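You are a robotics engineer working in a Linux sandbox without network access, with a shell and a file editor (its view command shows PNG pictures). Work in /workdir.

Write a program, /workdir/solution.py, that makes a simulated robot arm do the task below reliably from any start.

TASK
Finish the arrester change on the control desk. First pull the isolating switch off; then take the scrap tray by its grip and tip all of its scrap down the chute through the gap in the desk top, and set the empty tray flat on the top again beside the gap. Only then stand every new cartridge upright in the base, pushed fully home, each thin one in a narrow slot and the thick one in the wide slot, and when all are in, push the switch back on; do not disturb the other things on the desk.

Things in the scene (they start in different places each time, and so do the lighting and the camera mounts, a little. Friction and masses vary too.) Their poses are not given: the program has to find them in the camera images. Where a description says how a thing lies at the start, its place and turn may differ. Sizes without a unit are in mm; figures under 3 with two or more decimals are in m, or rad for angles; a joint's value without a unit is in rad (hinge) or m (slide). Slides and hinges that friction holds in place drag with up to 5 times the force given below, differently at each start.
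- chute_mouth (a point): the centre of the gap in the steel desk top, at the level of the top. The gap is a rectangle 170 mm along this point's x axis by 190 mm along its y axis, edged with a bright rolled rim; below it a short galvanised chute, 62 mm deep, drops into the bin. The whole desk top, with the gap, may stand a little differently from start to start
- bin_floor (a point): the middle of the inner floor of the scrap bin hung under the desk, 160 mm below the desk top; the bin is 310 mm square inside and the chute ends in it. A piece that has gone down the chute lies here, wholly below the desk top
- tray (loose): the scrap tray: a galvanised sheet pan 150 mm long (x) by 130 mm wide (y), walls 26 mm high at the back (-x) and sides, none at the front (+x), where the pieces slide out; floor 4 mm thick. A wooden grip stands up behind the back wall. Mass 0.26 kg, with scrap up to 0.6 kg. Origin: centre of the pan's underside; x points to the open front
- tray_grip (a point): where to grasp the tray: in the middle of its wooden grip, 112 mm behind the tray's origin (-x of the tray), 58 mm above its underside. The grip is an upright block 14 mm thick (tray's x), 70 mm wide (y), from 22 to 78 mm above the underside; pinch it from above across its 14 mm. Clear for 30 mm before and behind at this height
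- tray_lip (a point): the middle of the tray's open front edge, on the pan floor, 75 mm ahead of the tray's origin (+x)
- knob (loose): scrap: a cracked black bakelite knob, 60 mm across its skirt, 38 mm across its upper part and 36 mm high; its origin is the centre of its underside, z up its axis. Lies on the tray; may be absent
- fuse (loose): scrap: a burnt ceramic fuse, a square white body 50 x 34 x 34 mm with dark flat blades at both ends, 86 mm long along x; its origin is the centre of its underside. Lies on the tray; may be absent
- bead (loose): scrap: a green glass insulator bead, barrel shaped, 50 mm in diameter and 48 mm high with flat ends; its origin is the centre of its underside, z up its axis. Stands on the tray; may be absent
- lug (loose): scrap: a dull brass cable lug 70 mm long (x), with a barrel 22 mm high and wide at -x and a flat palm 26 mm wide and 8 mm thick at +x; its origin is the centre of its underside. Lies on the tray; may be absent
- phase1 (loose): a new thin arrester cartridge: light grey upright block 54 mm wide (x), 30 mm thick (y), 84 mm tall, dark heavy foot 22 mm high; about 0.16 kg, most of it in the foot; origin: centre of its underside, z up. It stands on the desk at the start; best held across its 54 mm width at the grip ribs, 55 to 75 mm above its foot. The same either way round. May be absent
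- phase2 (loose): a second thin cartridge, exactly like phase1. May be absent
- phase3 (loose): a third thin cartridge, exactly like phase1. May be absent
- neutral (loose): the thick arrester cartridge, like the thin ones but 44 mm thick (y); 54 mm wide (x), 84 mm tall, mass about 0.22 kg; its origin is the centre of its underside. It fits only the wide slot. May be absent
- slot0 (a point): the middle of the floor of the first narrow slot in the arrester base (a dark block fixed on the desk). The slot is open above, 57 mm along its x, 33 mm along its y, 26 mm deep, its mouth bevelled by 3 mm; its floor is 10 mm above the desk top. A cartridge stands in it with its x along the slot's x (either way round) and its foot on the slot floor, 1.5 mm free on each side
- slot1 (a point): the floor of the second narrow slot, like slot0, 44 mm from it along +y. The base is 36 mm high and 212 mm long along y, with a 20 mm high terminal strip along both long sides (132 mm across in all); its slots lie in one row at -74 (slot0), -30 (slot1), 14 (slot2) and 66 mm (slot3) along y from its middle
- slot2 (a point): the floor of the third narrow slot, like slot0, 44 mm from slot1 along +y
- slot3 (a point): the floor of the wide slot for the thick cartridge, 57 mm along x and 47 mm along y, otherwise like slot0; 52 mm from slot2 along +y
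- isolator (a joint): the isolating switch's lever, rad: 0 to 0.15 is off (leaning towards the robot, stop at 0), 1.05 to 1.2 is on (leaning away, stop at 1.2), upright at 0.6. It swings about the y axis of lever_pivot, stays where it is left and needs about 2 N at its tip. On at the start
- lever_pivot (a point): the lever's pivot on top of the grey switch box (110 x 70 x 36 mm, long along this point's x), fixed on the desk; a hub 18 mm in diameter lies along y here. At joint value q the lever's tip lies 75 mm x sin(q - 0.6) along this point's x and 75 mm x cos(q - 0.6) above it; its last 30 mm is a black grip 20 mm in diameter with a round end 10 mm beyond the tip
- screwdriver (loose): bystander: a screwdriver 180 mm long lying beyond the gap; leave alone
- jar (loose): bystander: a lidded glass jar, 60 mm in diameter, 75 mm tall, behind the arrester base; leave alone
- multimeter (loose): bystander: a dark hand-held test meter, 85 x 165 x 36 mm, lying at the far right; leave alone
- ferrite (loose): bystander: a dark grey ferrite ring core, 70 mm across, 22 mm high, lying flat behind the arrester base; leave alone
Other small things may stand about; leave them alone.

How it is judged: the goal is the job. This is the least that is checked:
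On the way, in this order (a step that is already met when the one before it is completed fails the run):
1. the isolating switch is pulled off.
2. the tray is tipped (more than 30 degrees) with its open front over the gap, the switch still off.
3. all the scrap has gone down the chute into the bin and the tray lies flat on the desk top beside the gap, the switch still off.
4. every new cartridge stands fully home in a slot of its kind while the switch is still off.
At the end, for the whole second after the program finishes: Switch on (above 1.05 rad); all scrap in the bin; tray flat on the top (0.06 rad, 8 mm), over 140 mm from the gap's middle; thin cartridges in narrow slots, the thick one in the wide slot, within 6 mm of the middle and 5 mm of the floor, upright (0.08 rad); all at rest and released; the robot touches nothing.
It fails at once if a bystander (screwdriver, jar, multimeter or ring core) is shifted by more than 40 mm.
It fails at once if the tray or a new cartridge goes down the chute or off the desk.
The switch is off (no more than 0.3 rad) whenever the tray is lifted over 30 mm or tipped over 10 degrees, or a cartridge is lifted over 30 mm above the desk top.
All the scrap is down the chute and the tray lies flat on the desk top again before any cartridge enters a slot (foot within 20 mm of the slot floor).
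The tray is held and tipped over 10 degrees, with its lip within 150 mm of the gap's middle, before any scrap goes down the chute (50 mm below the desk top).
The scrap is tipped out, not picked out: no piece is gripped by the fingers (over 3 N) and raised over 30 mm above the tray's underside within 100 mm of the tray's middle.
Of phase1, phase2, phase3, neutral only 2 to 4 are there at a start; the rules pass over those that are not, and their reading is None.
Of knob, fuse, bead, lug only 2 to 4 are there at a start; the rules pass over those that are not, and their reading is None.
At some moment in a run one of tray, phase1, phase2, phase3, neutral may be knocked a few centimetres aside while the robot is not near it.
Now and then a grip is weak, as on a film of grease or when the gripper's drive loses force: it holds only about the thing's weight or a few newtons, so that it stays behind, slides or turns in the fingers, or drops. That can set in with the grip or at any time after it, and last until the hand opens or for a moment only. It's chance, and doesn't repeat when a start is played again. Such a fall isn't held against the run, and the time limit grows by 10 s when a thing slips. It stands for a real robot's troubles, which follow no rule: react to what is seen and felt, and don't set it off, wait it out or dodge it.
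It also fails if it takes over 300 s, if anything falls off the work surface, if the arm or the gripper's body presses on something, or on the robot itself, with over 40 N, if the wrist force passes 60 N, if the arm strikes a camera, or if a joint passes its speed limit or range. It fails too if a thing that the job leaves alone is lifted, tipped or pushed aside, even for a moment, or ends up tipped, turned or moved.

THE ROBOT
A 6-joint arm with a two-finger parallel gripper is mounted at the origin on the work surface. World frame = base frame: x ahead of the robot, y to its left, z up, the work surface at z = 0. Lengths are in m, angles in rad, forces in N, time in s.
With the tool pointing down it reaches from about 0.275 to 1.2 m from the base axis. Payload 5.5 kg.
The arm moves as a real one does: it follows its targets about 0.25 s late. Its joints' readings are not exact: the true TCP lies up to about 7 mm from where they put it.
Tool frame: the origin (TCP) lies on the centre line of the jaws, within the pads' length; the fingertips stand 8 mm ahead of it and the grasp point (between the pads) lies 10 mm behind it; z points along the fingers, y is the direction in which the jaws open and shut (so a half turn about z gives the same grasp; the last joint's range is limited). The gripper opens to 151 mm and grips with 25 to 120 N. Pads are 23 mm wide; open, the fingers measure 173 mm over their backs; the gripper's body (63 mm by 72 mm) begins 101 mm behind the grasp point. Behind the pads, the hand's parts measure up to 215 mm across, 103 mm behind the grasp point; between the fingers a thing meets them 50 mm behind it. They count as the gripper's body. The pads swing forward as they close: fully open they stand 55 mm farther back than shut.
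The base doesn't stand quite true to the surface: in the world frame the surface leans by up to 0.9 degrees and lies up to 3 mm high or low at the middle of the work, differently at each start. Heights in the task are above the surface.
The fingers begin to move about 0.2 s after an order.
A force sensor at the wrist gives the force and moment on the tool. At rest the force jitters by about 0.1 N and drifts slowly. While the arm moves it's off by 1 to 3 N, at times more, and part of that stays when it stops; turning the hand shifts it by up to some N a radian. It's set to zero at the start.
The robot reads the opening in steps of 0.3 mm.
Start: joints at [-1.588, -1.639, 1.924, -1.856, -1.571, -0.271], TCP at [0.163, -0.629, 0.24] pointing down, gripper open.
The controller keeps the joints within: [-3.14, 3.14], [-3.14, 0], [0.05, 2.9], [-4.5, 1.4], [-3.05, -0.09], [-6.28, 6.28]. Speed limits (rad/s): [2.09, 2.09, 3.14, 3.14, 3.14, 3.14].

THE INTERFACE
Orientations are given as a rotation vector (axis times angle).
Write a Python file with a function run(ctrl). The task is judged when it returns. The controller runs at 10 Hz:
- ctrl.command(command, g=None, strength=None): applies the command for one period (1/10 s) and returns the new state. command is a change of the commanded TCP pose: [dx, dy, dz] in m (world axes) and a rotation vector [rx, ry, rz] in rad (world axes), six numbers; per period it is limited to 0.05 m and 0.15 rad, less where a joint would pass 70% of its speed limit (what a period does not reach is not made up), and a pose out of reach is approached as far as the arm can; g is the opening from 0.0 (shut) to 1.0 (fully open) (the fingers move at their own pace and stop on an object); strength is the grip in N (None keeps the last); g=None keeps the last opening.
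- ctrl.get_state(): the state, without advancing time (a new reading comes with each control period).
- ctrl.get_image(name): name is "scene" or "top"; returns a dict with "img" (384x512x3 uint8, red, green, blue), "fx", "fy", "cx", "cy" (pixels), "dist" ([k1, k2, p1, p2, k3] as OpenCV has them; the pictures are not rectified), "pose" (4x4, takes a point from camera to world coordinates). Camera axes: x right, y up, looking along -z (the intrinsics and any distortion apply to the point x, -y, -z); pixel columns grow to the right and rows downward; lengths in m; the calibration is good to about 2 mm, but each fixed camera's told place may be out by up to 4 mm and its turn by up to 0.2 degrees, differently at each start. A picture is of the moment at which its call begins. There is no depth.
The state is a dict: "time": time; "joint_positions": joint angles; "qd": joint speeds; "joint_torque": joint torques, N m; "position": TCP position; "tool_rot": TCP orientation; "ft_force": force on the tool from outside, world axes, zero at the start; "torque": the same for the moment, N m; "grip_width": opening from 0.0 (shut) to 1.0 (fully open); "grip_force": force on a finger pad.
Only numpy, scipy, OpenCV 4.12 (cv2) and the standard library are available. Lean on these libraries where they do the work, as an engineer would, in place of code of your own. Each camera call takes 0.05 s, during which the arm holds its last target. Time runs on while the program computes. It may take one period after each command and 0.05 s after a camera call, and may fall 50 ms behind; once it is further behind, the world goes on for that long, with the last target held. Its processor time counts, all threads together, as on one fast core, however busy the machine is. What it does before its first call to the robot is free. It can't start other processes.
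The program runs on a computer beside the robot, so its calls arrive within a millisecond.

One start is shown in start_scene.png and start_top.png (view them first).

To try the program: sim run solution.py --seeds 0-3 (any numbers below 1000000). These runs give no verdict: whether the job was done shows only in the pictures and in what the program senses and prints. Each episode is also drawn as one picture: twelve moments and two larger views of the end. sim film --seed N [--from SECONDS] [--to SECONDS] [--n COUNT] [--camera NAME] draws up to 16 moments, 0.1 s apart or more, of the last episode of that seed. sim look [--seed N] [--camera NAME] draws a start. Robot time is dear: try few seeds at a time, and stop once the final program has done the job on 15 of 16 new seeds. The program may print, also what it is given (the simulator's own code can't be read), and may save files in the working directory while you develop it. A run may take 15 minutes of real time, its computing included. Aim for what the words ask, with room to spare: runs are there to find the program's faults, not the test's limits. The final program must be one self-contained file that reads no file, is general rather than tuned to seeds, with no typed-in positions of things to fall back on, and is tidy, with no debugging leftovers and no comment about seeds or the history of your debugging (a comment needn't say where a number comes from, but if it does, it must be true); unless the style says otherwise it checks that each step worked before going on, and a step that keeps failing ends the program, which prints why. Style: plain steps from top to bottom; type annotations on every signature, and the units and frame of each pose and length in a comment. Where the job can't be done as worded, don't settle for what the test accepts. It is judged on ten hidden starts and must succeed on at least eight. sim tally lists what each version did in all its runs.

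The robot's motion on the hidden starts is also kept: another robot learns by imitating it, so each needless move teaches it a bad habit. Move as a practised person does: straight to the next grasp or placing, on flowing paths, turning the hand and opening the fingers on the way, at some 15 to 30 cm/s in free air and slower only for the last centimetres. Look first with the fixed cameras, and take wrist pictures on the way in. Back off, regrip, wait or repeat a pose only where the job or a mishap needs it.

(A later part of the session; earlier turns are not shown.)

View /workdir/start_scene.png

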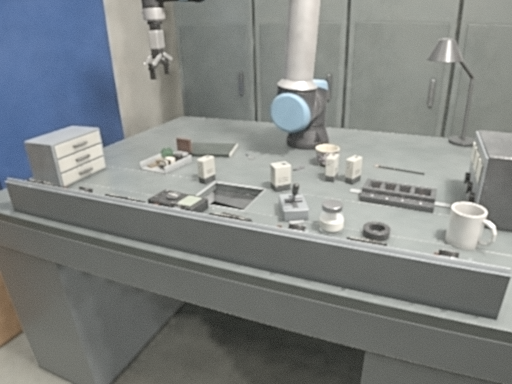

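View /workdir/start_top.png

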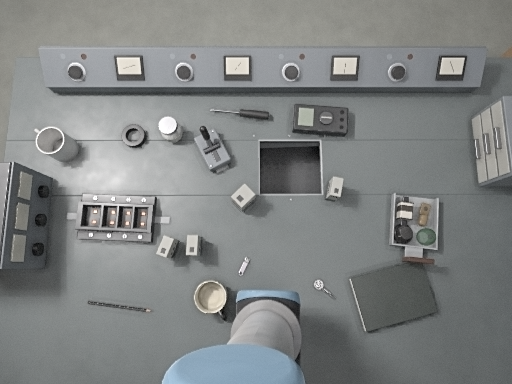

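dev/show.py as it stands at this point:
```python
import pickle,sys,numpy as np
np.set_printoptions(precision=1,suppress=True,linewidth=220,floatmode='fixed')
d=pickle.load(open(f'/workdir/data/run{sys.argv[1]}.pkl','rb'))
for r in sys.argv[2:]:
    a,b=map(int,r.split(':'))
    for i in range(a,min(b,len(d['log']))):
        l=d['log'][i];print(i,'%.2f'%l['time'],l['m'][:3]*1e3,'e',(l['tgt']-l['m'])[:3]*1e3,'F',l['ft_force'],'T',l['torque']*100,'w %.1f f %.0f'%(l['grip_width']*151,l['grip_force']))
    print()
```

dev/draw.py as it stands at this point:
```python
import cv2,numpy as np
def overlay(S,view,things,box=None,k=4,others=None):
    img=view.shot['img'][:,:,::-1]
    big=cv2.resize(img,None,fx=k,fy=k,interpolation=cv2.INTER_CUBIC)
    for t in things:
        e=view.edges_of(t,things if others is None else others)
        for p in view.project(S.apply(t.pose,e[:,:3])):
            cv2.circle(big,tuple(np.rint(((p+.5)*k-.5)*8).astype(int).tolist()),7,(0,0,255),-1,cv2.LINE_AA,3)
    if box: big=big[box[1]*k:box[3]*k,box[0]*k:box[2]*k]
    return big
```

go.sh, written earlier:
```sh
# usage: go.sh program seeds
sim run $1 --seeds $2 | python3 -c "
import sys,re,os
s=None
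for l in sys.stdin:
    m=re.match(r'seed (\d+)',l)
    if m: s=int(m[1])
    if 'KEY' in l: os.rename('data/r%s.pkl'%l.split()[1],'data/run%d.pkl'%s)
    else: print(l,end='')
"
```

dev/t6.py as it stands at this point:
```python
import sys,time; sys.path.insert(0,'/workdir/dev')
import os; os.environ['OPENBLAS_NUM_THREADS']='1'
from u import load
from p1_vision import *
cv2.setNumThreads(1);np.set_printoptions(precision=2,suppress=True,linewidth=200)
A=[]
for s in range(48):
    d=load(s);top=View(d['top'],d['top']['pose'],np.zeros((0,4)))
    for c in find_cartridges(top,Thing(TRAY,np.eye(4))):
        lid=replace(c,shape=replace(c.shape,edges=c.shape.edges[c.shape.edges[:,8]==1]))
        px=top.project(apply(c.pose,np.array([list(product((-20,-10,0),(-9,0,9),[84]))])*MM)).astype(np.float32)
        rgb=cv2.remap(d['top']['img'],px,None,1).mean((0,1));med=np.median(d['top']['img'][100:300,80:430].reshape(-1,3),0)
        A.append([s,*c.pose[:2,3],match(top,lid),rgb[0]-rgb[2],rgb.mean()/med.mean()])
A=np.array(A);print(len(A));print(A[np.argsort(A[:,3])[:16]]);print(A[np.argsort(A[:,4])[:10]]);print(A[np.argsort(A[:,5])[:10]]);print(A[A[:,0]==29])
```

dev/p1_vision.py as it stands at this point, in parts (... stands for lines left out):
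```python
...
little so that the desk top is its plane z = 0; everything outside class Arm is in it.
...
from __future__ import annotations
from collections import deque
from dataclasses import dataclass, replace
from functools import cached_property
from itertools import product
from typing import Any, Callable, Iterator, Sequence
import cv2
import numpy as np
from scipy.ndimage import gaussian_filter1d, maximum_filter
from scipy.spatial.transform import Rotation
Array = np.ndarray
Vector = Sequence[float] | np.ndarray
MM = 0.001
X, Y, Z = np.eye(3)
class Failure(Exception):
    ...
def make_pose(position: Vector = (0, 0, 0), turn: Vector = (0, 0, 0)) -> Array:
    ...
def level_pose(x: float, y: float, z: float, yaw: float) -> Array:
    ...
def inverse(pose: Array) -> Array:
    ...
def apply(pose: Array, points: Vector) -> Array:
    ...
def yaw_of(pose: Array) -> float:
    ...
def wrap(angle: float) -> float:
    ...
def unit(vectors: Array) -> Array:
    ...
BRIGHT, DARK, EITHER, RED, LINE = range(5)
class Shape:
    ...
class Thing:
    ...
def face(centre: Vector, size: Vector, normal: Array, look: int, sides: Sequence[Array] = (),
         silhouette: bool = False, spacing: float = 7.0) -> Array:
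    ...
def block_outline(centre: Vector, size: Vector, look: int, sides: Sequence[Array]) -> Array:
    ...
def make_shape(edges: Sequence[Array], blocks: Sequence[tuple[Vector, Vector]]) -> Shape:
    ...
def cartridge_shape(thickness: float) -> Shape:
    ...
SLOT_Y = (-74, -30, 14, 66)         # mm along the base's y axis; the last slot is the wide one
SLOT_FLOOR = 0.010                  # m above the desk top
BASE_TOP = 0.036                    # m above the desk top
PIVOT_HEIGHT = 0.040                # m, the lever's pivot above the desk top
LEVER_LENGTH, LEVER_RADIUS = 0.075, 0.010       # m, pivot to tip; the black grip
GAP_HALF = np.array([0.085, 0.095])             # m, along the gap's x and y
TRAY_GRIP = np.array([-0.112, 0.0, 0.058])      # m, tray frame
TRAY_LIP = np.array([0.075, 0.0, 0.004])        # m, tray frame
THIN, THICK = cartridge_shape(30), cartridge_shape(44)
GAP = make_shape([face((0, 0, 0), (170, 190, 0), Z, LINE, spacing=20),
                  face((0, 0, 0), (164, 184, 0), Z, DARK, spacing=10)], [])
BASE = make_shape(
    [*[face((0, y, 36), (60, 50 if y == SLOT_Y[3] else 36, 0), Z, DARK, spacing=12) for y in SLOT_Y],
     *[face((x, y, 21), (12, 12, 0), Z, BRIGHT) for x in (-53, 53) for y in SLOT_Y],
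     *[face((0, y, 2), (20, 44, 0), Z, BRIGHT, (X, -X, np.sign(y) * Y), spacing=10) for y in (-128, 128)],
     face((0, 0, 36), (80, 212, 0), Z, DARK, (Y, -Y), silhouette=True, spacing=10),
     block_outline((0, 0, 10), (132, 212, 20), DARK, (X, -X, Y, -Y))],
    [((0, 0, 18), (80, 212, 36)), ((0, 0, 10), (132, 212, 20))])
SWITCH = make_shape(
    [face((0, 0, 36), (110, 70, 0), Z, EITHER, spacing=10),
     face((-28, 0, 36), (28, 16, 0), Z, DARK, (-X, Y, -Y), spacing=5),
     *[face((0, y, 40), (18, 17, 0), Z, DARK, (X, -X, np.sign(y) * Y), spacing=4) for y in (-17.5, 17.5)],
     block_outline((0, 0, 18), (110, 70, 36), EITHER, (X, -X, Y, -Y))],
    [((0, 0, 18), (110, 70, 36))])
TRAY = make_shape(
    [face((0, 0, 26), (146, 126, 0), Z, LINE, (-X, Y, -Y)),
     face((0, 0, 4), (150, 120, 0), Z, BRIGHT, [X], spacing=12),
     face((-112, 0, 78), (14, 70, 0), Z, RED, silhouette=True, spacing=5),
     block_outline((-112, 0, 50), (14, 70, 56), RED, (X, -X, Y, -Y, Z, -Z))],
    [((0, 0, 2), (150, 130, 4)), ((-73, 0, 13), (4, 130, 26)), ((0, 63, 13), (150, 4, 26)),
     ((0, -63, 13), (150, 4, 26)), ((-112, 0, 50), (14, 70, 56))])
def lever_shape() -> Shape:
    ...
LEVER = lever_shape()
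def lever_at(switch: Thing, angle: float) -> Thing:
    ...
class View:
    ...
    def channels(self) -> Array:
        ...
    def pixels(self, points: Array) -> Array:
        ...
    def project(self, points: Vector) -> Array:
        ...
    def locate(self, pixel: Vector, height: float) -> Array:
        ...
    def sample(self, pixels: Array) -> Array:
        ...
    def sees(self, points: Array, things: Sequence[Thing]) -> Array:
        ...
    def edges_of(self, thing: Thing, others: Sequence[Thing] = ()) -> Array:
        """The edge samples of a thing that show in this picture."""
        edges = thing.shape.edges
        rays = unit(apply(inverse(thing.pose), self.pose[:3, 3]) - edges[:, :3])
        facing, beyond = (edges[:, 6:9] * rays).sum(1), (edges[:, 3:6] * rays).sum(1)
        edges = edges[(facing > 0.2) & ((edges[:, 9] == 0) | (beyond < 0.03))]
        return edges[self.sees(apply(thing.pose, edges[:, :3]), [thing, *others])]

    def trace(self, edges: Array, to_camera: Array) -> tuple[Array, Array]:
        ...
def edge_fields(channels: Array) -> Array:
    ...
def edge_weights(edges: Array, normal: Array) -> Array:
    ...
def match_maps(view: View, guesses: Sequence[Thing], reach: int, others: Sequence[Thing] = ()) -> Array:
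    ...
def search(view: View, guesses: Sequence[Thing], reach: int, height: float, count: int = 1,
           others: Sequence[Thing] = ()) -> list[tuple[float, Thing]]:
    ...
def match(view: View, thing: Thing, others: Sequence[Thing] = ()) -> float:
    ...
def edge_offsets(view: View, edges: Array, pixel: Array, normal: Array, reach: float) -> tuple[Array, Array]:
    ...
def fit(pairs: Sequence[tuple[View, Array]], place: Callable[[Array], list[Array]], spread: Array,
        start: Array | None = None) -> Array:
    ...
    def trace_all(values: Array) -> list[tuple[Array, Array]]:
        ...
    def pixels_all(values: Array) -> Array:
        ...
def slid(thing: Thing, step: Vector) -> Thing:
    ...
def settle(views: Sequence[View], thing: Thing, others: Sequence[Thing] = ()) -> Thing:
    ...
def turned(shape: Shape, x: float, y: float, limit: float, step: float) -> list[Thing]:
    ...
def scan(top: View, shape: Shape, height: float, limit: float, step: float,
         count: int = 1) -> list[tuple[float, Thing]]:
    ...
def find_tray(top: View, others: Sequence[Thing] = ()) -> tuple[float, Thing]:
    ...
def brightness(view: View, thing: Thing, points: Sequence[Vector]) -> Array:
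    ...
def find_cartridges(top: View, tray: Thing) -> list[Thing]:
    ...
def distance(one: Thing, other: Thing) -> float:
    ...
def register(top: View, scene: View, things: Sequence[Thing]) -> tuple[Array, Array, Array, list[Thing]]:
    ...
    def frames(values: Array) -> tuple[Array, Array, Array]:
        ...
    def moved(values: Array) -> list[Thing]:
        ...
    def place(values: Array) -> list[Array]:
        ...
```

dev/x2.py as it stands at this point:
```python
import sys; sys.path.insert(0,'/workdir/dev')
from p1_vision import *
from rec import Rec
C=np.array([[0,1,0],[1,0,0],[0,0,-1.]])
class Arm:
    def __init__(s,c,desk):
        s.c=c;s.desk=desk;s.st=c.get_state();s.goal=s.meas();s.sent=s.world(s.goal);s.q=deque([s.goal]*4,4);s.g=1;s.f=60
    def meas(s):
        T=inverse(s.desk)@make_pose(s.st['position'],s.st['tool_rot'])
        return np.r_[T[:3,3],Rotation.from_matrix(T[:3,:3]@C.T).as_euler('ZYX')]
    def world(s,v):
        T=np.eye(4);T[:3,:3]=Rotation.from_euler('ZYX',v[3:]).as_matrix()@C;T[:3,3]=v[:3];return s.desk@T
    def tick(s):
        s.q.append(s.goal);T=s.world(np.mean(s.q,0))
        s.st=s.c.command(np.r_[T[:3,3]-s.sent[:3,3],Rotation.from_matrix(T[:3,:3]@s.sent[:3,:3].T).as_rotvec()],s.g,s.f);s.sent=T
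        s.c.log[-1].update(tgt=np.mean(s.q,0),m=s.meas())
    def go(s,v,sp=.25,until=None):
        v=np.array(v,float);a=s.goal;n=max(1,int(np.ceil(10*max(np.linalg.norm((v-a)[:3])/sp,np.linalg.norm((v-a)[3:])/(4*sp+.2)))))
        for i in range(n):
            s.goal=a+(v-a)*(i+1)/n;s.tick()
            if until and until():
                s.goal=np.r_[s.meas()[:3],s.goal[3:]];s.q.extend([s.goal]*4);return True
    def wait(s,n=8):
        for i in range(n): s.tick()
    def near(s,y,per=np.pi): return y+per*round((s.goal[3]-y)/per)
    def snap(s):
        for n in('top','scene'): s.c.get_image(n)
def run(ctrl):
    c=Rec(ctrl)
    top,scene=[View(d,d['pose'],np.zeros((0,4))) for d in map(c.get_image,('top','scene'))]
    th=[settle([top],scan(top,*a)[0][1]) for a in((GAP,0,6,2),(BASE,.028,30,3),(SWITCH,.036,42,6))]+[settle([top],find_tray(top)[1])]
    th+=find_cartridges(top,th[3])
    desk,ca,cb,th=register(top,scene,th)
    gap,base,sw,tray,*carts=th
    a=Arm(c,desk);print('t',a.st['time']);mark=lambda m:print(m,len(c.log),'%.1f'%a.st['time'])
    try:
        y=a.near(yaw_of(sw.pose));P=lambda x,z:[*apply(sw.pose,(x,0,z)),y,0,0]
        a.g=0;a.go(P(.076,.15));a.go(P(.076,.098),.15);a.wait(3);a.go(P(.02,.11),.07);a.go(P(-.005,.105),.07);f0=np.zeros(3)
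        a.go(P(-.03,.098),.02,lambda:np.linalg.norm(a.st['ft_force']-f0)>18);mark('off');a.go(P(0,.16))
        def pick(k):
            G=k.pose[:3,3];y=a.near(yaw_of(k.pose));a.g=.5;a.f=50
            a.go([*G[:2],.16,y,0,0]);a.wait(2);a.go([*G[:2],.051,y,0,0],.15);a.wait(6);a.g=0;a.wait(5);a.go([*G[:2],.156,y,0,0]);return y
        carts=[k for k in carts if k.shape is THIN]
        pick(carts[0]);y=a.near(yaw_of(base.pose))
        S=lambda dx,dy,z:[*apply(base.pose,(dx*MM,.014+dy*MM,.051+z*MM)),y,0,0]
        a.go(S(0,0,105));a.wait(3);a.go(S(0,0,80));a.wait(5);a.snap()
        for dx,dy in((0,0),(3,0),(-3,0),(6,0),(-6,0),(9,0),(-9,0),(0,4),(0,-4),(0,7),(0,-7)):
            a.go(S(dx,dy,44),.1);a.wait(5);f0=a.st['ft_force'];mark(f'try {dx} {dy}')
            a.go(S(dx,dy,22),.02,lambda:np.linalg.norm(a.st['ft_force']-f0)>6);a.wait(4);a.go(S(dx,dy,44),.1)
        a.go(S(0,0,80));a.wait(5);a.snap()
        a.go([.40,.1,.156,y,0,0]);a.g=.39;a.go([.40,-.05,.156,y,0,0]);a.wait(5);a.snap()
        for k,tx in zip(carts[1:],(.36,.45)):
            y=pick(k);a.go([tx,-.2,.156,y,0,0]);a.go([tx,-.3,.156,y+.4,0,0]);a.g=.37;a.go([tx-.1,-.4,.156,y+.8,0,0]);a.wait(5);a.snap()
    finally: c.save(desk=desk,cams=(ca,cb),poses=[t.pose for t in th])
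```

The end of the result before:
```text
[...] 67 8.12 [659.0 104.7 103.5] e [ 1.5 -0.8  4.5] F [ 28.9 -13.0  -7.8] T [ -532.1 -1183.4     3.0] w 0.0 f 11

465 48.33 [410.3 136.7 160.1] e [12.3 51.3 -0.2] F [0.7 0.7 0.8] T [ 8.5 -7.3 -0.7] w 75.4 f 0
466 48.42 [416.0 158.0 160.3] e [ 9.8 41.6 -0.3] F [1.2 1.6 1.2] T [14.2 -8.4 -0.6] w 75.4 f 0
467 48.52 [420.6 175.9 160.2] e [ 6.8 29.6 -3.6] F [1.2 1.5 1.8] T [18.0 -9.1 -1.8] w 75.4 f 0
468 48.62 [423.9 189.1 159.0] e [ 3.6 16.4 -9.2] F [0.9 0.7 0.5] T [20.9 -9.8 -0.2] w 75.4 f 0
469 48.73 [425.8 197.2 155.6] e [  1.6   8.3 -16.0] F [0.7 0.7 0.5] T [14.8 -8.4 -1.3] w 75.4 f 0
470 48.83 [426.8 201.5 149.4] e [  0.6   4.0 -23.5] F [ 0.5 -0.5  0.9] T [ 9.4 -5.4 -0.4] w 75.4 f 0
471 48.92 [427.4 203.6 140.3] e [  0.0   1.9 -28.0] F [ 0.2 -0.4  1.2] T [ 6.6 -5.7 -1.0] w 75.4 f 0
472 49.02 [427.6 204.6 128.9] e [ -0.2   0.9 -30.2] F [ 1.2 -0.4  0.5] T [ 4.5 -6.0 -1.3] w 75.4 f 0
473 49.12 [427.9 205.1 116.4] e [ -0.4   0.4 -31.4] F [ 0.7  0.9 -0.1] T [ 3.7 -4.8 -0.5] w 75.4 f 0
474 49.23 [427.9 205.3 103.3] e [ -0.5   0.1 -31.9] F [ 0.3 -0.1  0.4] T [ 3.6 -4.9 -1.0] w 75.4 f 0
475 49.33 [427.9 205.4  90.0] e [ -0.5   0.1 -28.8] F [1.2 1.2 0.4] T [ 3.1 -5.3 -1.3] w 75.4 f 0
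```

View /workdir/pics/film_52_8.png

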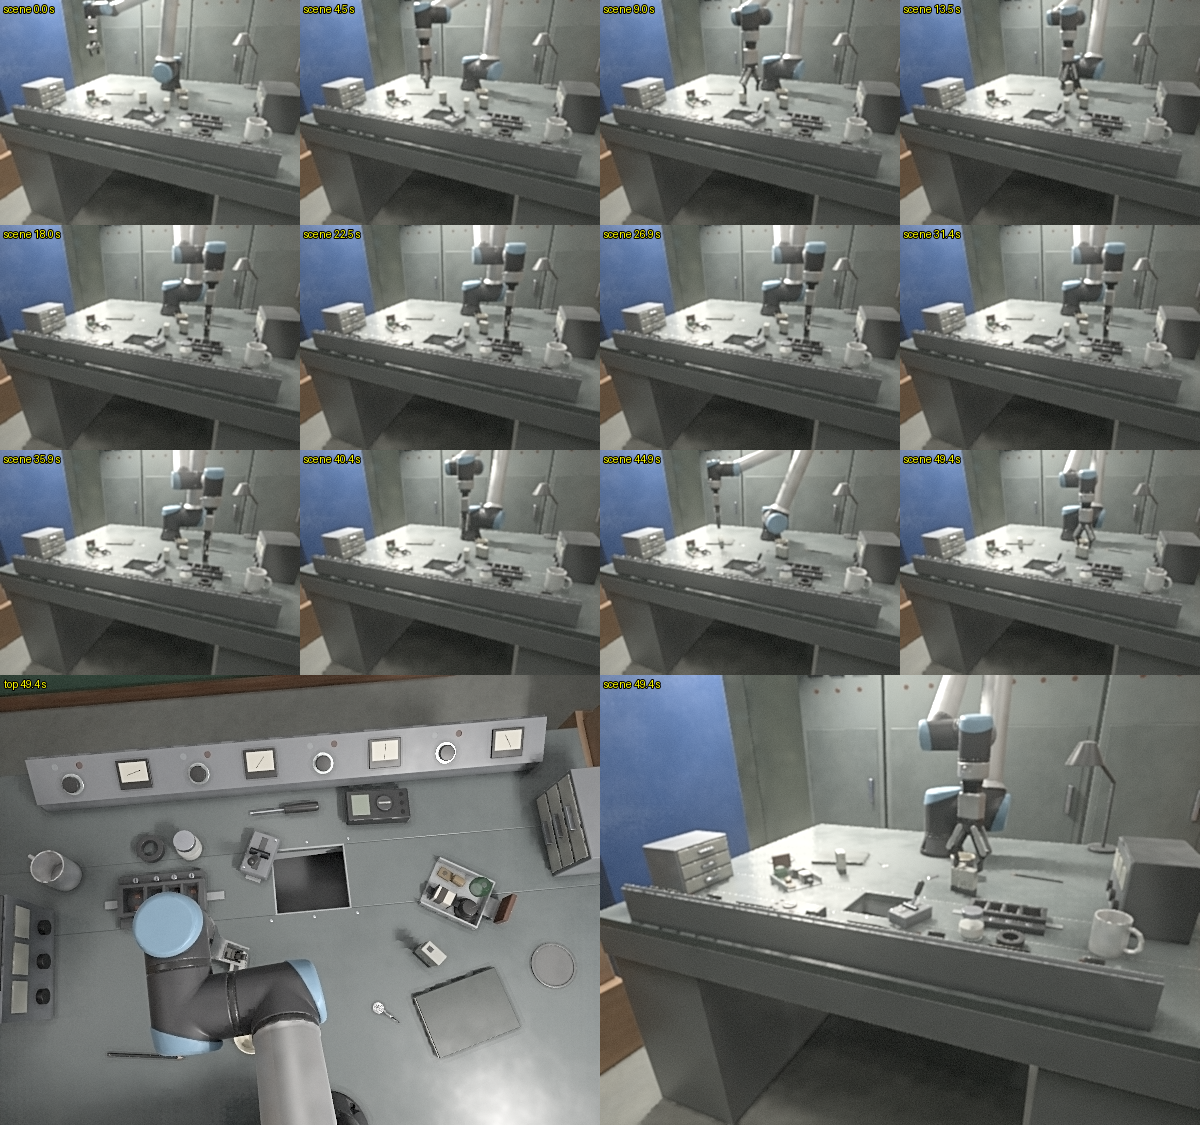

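```bash
cd /workdir; python3 -c "
import pickle,cv2,numpy as np
d=pickle.load(open('data/run8.pkl','rb'));I=[i[2]['img'][:,:,::-1] for i in d['imgs']]
up=lambda i:cv2.resize(i,None,fx=3,fy=3,interpolation=cv2.INTER_CUBIC)
print(len(I),[i[1]['time'] for i in d['imgs']])
cv2.imwrite('/tmp/a.png',np.vstack([np.hstack([up(I[k][130:290,140:440]),up(I[k+1][90:250,130:430])]) for k in range(0,len(I),2)]))
"; python3 dev/show.py 8 376:400;  sim film --seed 8 --from 37 --to 41 --n 12
```

View /tmp/a.png

```text
10 [0.0, 0.05, 15.125, 15.175, 36.525, 36.575, 39.125, 39.175, 45.525, 45.575]
376 39.33 [400.2 -48.2 156.0] e [3.0 3.3 0.1] F [-0.1  0.2 -0.1] T [-7.8 -1.3  0.6] w 58.9 f 0
377 39.42 [401.3 -47.2 156.1] e [ 8.3 12.5  0.3] F [-0.1 -0.7 -0.6] T [-11.9   2.1   0.2] w 58.9 f 0
378 39.52 [404.5 -42.7 156.2] e [14.8 23.4  0.5] F [ 0.1 -1.6 -0.7] T [-12.3   5.0   0.4] w 73.2 f 0
379 39.62 [410.4 -34.0 156.5] e [21.9 35.1  0.8] F [-1.3 -1.2 -0.4] T [-14.1   5.2   0.1] w 75.4 f 0
380 39.73 [419.2 -20.9 157.0] e [26.0 42.4  0.8] F [-1.9  0.0 -0.7] T [-8.4  1.7  1.4] w 75.4 f 0
381 39.83 [430.0  -4.4 157.5] e [28.1 46.4  0.8] F [-1.5  1.1 -0.0] T [-4.7 -0.9  0.2] w 75.4 f 0
382 39.92 [442.0  13.9 158.1] e [29.1 48.4  0.7] F [-0.6  1.5 -1.4] T [-1.0 -3.3  0.1] w 75.4 f 0
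383 40.02 [454.4  33.3 158.6] e [29.6 49.5  0.6] F [ 0.2  1.3 -1.6] T [ 0.5 -4.6  0.2] w 75.4 f 0
384 40.12 [467.1  53.0 159.2] e [26.6 45.0  0.4] F [ 1.2  0.2 -0.6] T [ 6.1 -8.8  0.4] w 75.4 f 0
385 40.23 [478.6  71.5 159.6] e [21.5 36.7  0.2] F [ 1.0 -0.0  1.0] T [ 13.0 -12.7  -0.5] w 75.4 f 0
386 40.33 [488.2  87.2 159.8] e [15.2 26.2 -3.2] F [-0.3  1.2  0.4] T [ 16.1 -14.0  -0.4] w 75.4 f 0
387 40.42 [495.2  98.8 158.8] e [ 8.2 14.5 -9.0] F [ 0.6  1.7 -0.1] T [ 17.1 -15.3  -0.3] w 75.4 f 0
388 40.52 [499.4 106.0 155.5] e [  4.0   7.4 -15.9] F [1.2 0.2 0.4] T [ 14.3 -12.4  -0.3] w 75.4 f 0
389 40.62 [501.6 109.8 149.4] e [  1.7   3.6 -23.4] F [-0.0 -0.5  0.3] T [ 9.2 -8.6  0.2] w 75.4 f 0
390 40.73 [502.8 111.6 140.3] e [  0.6   1.8 -28.0] F [ 0.6  1.0 -0.2] T [ 5.3 -7.4 -0.5] w 75.4 f 0
391 40.83 [503.3 112.5 128.9] e [  0.1   0.8 -30.2] F [ 1.6 -0.6  0.2] T [ 4.9 -5.3  0.6] w 75.4 f 0
392 40.92 [503.6 113.0 116.4] e [ -0.3   0.4 -31.4] F [ 0.8  0.5 -0.6] T [ 3.0 -5.4 -0.1] w 75.4 f 0
393 41.02 [503.8 113.1 103.3] e [ -0.4   0.2 -31.9] F [-0.0  0.5 -0.4] T [ 3.3 -6.0  0.2] w 75.4 f 0
394 41.12 [503.8 113.2  90.0] e [ -0.5   0.1 -28.8] F [-0.5  0.3 -0.1] T [ 2.9 -5.0 -0.0] w 75.4 f 0
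395 41.23 [503.7 113.3  77.7] e [ -0.4   0.1 -23.3] F [ 0.5  0.2 -1.8] T [ 2.0 -5.2 -0.1] w 75.4 f 0
396 41.33 [503.6 113.3  67.5] e [ -0.3   0.1 -16.5] F [-0.4 -0.1 -0.4] T [ 2.0 -5.5  0.2] w 75.4 f 0
397 41.42 [503.4 113.3  60.0] e [-0.1  0.0 -9.0] F [-0.5  0.7 -1.0] T [ 1.9 -4.2 -0.1] w 75.4 f 0
398 41.52 [503.3 113.4  55.5] e [ 0.0  0.0 -4.5] F [ 0.3  0.5 -0.6] T [ 2.2 -4.1  0.4] w 75.4 f 0
399 41.62 [503.3 113.4  53.2] e [ 0.0  0.0 -2.2] F [-0.0  0.7 -0.3] T [ 2.5 -5.4  0.9] w 75.4 f 0

picture: /workdir/pics/part_0_8.png
```

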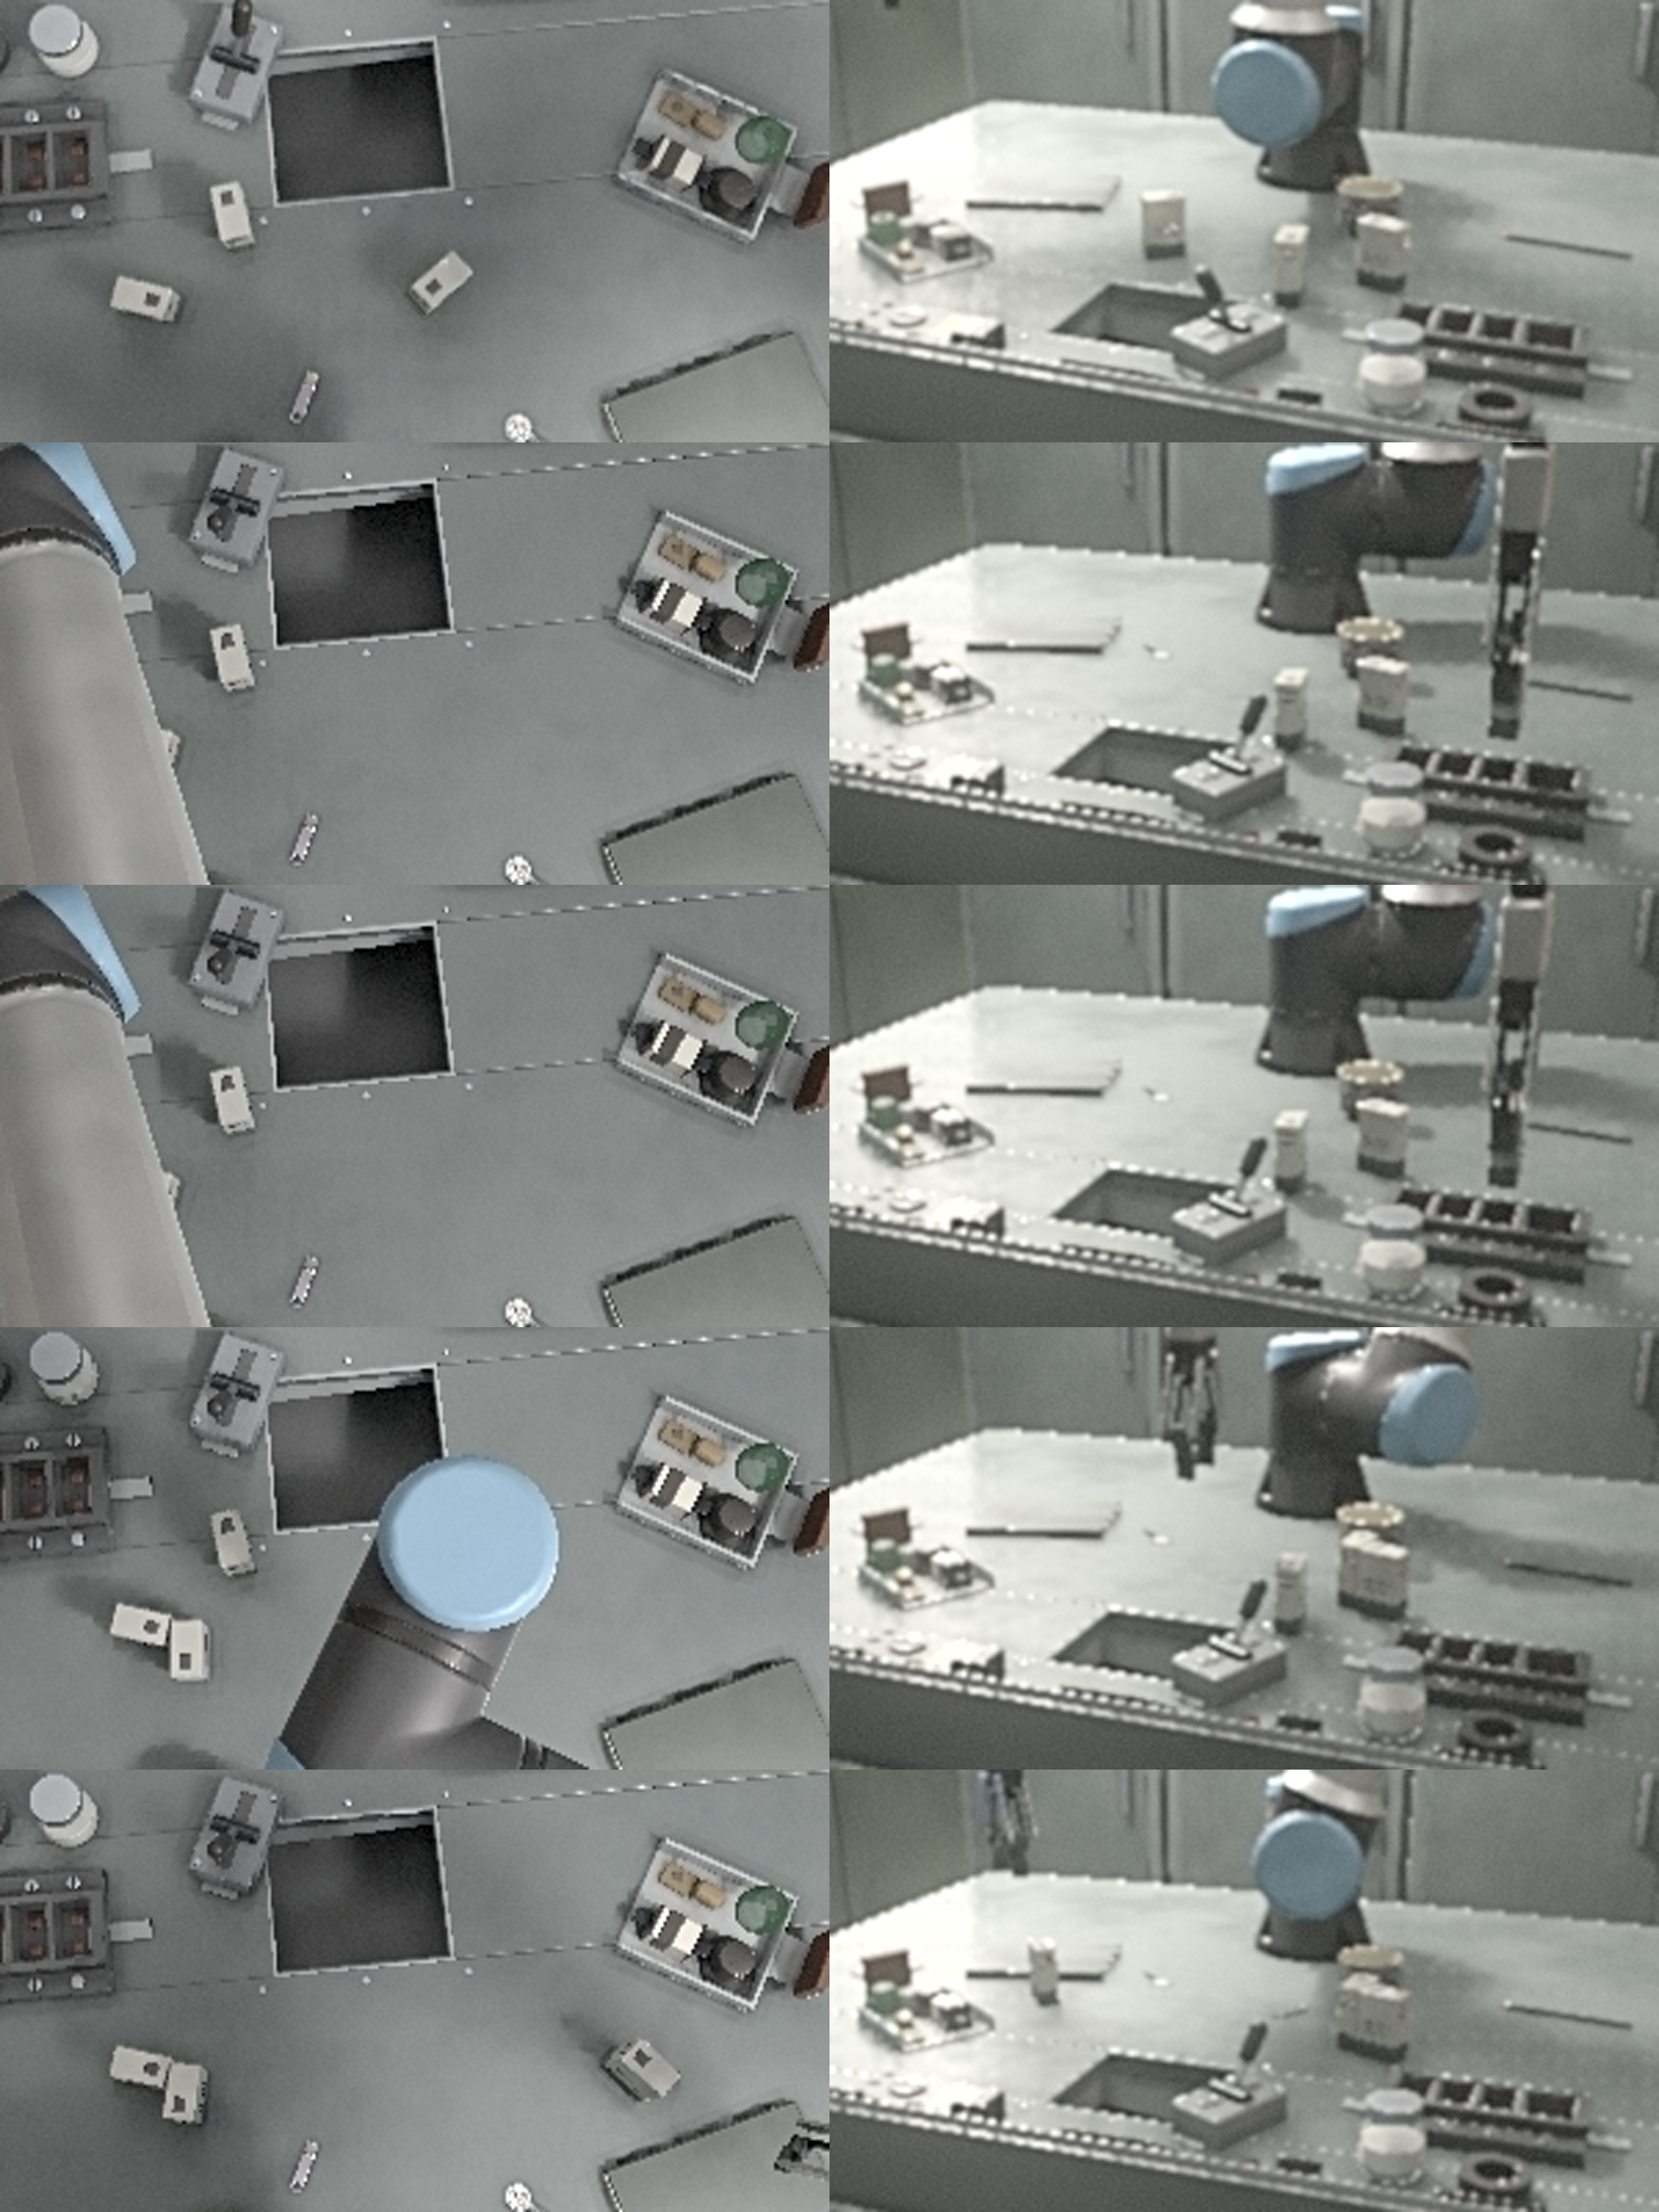

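```bash
cd /workdir; cat > dev/t7.py <<'E'
import sys,pickle; sys.path.insert(0,'/workdir/dev')
import p1_vision as S
from p1_vision import *
from draw import overlay
np.set_printoptions(precision=2,suppress=True)
C=np.array([[0,1,0],[1,0,0],[0,0,-1.]])
FING=make_shape([np.zeros((0,11))],[((s*33,0,20),(16,31,56)) for s in(1,-1)]+[((0,0,80),(120,46,80))])
out=[]
for s,k in ((8,3),(8,5),(0,25)):
    d=pickle.load(open(f'data/run{s}.pkl','rb'));desk=d['desk']
    n,st,im=d['imgs'][k];v=View(im,d['cams'][1],np.zeros((0,4)))
    H=inverse(desk)@make_pose(st['position'],st['tool_rot']);H[:3,:3]=H[:3,:3]@C.T
    f=Thing(FING,H);P=lambda p:H@make_pose((0,p[0],p[1]+.014),p[2]*X)@make_pose(-.065*Z)
    c=Thing(THIN,P([0,0,0]));r=search(v,[c],5,c.pose[2,3],others=[f]);print(r[0][0],match(v,c,[f]))
    e=v.edges_of(c,[f]);p=fit([(v,e)],lambda p:[inverse(v.pose)@P(p)],np.array([.005,.005,.05]))
    c=Thing(THIN,P(p));B=Thing(BASE,d['poses'][1])
    q=fit([(v,v.edges_of(B))],lambda p:[inverse(v.pose)@B.pose@make_pose((0,*p))],np.array([.005,.005]))
    print(s,len(e),p*1e3,match(v,c,[f]),'foot in base',apply(inverse(B.pose),c.pose[:3,3])*1e3,'base shift',q*1e3,'yaw',np.degrees(yaw_of(B.pose)))
    u=v.project(c.pose[:3,3]).astype(int);out.append(overlay(S,v,[c,B],(u[0]-40,u[1]-40,u[0]+40,u[1]+45),8,[f,B]))
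cv2.imwrite('/tmp/a.png',np.hstack(out))
E
python3 dev/t7.py; python3 dev/show.py 8 294:313
```

View /tmp/a.png

```text
0.6792451739311218 0.5327460765838623
8 13 [ -4.34  -0.08 -12.17] 0.6730560064315796 foot in base [-0.3  18.77 82.75] base shift [-0.54  1.91] yaw -0.38708070391933597
0.6584370732307434 0.5471588969230652
8 13 [ -4.43  -0.28 -16.65] 0.653130054473877 foot in base [ 0.08 18.89 76.21] base shift [-0.37  1.95] yaw -0.38708070391933597
0.7603193521499634 0.6232936382293701
0 18 [2.09 2.07 6.86] 0.7491922378540039 foot in base [-0.22 11.27 81.27] base shift [-0.99  2.14] yaw 4.178541371434818
294 30.93 [583.1 360.1  94.6] e [ 0.1 -0.6 -0.1] F [ 0.2  0.2 -1.9] T [ 1.5 -5.6  0.2] w 53.1 f 53
295 31.02 [583.1 359.8  94.6] e [ 0.1 -0.3 -1.0] F [ 0.2  0.2 -2.1] T [ 0.9 -5.2  0.5] w 53.1 f 53
296 31.12 [583.1 359.6  94.2] e [ 0.1 -0.1 -1.9] F [ 0.2  0.2 -1.8] T [ 1.3 -5.4  0.2] w 53.1 f 53
297 31.23 [583.1 359.5  93.4] e [ 0.1 -0.0 -3.0] F [-0.2  0.4 -1.7] T [ 2.2 -5.2  0.2] w 53.1 f 53
298 31.32 [583.1 359.5  92.2] e [ 0.1  0.0 -3.6] F [ 0.0 -0.5 -1.7] T [ 1.8 -5.2  0.0] w 53.1 f 53
299 31.43 [583.1 359.4  90.7] e [ 0.1  0.0 -3.9] F [-0.0 -0.1 -2.0] T [ 2.9 -5.6 -0.9] w 53.1 f 53
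300 31.52 [583.4 359.6  89.4] e [-0.2 -0.1 -4.5] F [-2.0 -0.3 13.7] T [-44.2 102.9   1.2] w 53.1 f 54
301 31.62 [583.8 359.7  88.1] e [-0.4 -0.1  1.4] F [ 4.8  2.8 -1.2] T [  94.1 -189.6    6.5] w 53.1 f 53
302 31.73 [583.8 359.7  88.0] e [-0.4 -0.1  1.4] F [ 4.7  2.6 -2.6] T [  97.2 -201.5    7.1] w 53.1 f 53
303 31.82 [583.8 359.7  88.6] e [-0.4 -0.1  0.8] F [ 3.9  2.3 -2.3] T [  84.1 -165.7    6.1] w 53.1 f 53
304 31.93 [583.8 359.7  89.1] e [-0.4 -0.2  0.4] F [ 3.4  1.8 -2.5] T [  76.7 -147.6    4.7] w 53.1 f 53
305 32.02 [583.7 359.7  89.4] e [-0.4 -0.2  1.5] F [ 3.4  1.9 -2.7] T [  74.0 -139.3    3.5] w 53.1 f 53
306 32.12 [583.4 359.7  89.8] e [-0.1  1.2  2.4] F [-0.1  1.1 -2.3] T [51.2 -7.4  2.0] w 53.1 f 53
307 32.23 [583.2 360.0  90.6] e [0.1 3.6 3.0] F [ 0.0 -0.2 -1.5] T [-1.3 -6.1  0.6] w 53.1 f 53
308 32.33 [583.2 361.3  91.7] e [0.0 5.1 3.3] F [ 0.6 -0.2 -1.9] T [-0.8 -5.0  0.1] w 53.1 f 53
309 32.42 [583.2 363.3  93.0] e [0.1 5.8 2.0] F [-0.5 -0.6 -1.9] T [ 0.5 -5.0  0.4] w 53.1 f 53
310 32.52 [583.2 365.6  93.9] e [0.1 4.9 1.1] F [-0.7  0.3 -2.2] T [ 3.8 -4.9  0.8] w 53.1 f 53
311 32.62 [583.2 367.6  94.4] e [0.1 2.8 0.6] F [-0.2  0.4 -2.3] T [ 5.7 -5.7  1.0] w 53.1 f 53
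312 32.73 [583.1 369.0  94.6] e [0.1 1.5 0.4] F [-0.2 -0.3 -1.3] T [ 5.9 -5.6  0.5] w 53.1 f 53
```

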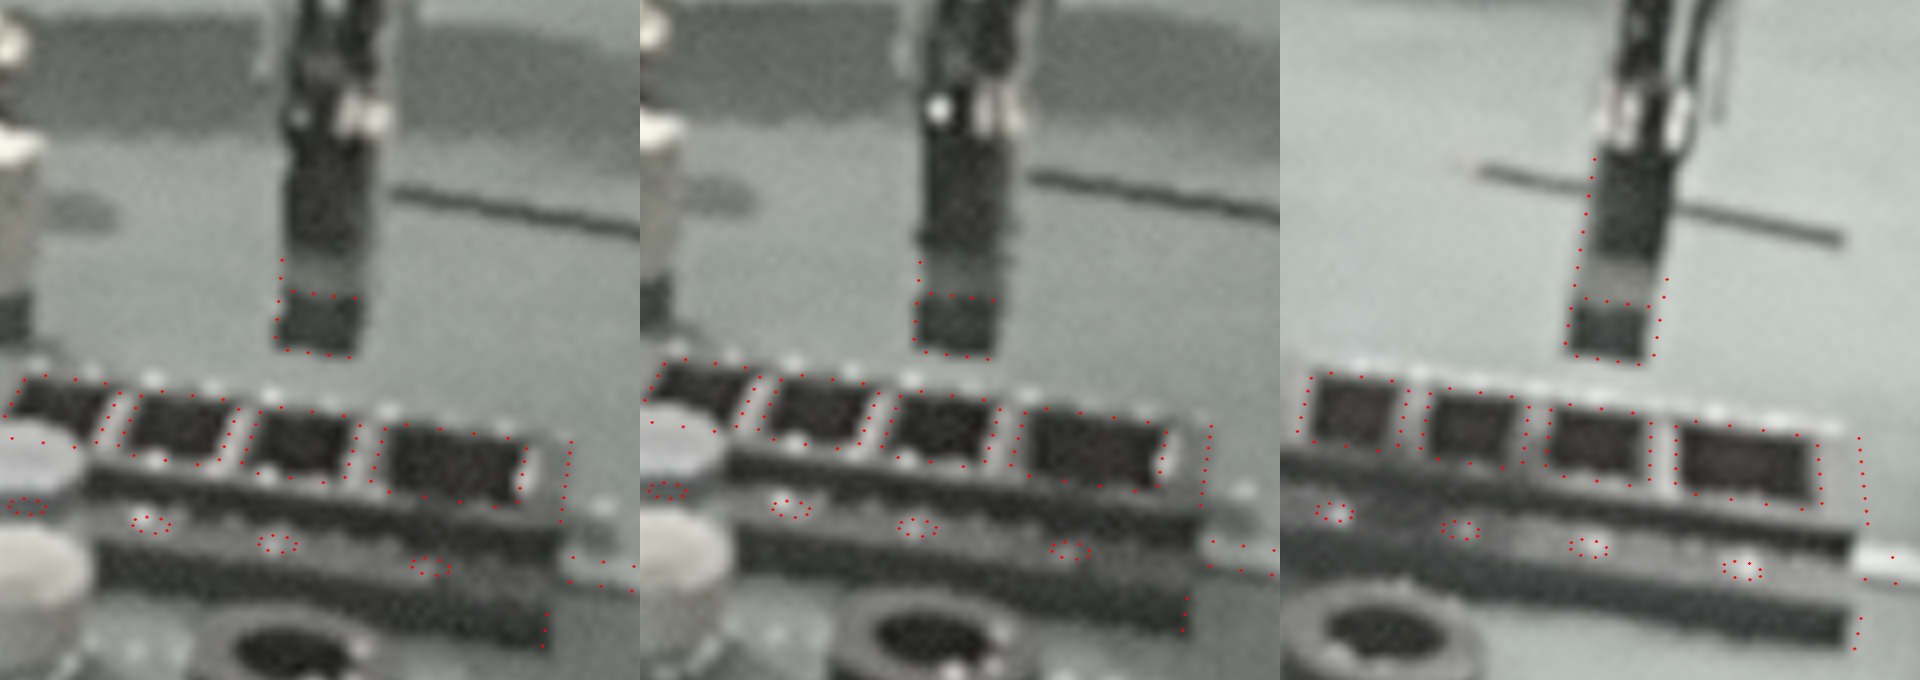

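```bash
cd /workdir; python3 - <<'E'
s=open('dev/p1_vision.py').read()
s=s.replace("edges = edges[(facing > 0.2) & ((edges[:, 9] == 0) | (beyond < 0.03))]","edges = edges[np.where(edges[:, 9] == 1, (facing > 0.03) & (beyond <= 0.03), facing > 0.2)]")
open('dev/p1_vision.py','w').write(s)
s=open('dev/x2.py').read()
i=s.index("        for dx,dy in");j=s.index("    finally")
s=s[:i]+'''        for dx,dy in[(x,-4) for x in(1.5,3,4.5,6,7.5,0,-1.5,-3)]+[(1.5,y) for y in(-2.5,-1,.5,-5.5,-7,-8.5)]:
            a.go(S(dx,dy,41),.1);a.wait(4);f0=a.st['ft_force'];i=len(c.log)
            a.go(S(dx,dy,29),.012,lambda:np.linalg.norm(a.st['ft_force']-f0)>9);a.wait(2);print(dx,dy)
            for l in c.log[i:]:
                f=l['ft_force']-f0
                if np.linalg.norm(f)>1.5: print('   z %.1f'%(l['m'][2]*1e3-51),np.round(f,1),np.round((l['torque']-c.log[i-1]['torque'])*100))
            a.go(S(dx,dy,41),.1)
        a.go(S(0,0,80));a.wait(5);a.snap()
'''+s[j:]
s=s.replace('a.f=50','a.f=90')
open('dev/x3.py','w').write(s)
E
python3 dev/t7.py; cp data/run8.pkl data/drop8.pkl; bash dev/go.sh dev/x3.py 8
```

```text
0.7304238080978394 0.7146306037902832
8 30 [  1.79  -0.61 -47.22] 0.7134658098220825 foot in base [-0.3  14.91 82.29] base shift [-0.54  1.91] yaw -0.38708070391933597
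0.7150656580924988 0.7150657773017883
8 30 [  2.65  -0.52 -53.46] 0.7003644108772278 foot in base [ 0.08 14.19 76.04] base shift [-0.37  1.95] yaw -0.38708070391933597
0.7603193521499634 0.6232936382293701
0 18 [2.09 2.07 6.86] 0.7491922378540039 foot in base [-0.22 11.27 81.27] base shift [-0.99  2.14] yaw 4.178541371434818
seed 8: ran (38.22 s, 1.22 s of it while the program computed)
  peaks (forces smoothed over 0.04 s; joint_speed as a share of its limit): {'wrist_N': 31.78, 'joint_speed': 0.26}
  printed:
    t 1.3167
    off 67 8.0
    1.5 -4
       z 38.6 [-2.4  0.5 12.8] [-22.  79.  -1.]
       z 38.4 [-3.2 -0.1 20.1] [-49. 136.  -1.]
       z 38.5 [-0.6 -0.1 12.5] [-35.  13.   3.]
    3 -4
       z 38.6 [-2.5 -0.3 12.1] [-26.  84.  -1.]
       z 38.4 [-5.4 -1.  21.2] [-64. 226.   2.]
       z 38.5 [-2.4 -0.9 13. ] [-51.  99.   5.]
    4.5 -4
       z 38.7 [-2.8 -0.3 13.9] [-21.  81.   0.]
       z 38.6 [-3.4 -0.4 20.7] [-35. 116.   2.]
       z 38.7 [-0.7  0.4 12. ] [-1. -8.  2.]
    6 -4
       z 38.7 [-2.  -0.6 13.4] [-19.  67.   0.]
       z 38.6 [-2.9 -0.6 20.6] [-29.  98.   1.]
       z 38.7 [ 0.2 -0.1 11.6] [  2. -27.   1.]
    7.5 -4
       z 38.8 [-2.2 -0.8 14.2] [-17.  66.  -0.]
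       z 38.6 [-3.1 -0.6 20.9] [-26.  95.   1.]
       z 38.7 [ 0.1  0.5 11.8] [  4. -29.   2.]
    0 -4
       z 38.6 [-1.8 -0.5 12.3] [-26.  82.  -2.]
       z 38.4 [-3.  -1.1 19.4] [-53. 134.  -1.]
       z 38.5 [ 0.  -1.1 11.8] [-41.  14.   1.]
    -1.5 -4
       z 38.6 [-1.2  0.1 12.4] [-24.  82.  -2.]
       z 38.4 [-2.8 -1.  19.9] [-60. 154.   1.]
       z 38.5 [-0.3 -0.6 12. ] [-37.  30.   2.]
    -3 -4
       z 38.6 [-1.5 -0.  12.1] [-23.  80.  -1.]
       z 38.4 [-2.7 -0.6 20.5] [-59. 160.   2.]
       z 38.5 [-0.3 -0.3 11.9] [-36.  34.   1.]
    1.5 -2.5
    1.5 -1
    1.5 0.5
       z 38.5 [-1.2 -0.7 12. ] [-32.  80.   2.]
       z 38.4 [-2.8 -1.3 19.7] [-38. 137.   3.]
       z 38.5 [ 0.   0.4 11.6] [22. 17. -1.]
    1.5 -5.5
       z 38.7 [-2.4  0.1 13.4] [-16.  90.  -2.]
       z 38.5 [-2.9 -0.  20.3] [-41. 117.  -0.]
       z 38.7 [-0.1 -0.2 12. ] [-29.  -2.   1.]
    1.5 -7
       z 38.7 [-2.5  0.  13.8] [-17.  94.  -2.]
       z 38.5 [-2.9 -0.1 20.7] [-37. 115.  -1.]
       z 38.7 [-0.1  0.1 12.1] [-22.  -8.   1.]
    1.5 -8.5
       z 38.7 [-2.3 -0.4 13.4] [-18.  95.  -3.]
       z 38.6 [-3.  -0.3 20.3] [-34. 118.  -2.]
       z 38.7 [-0.1 -0.1 11.5] [-19. -11.  -1.]
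seed 8 drawn, picture: /workdir/pics/film_53_8.png
1 run
```

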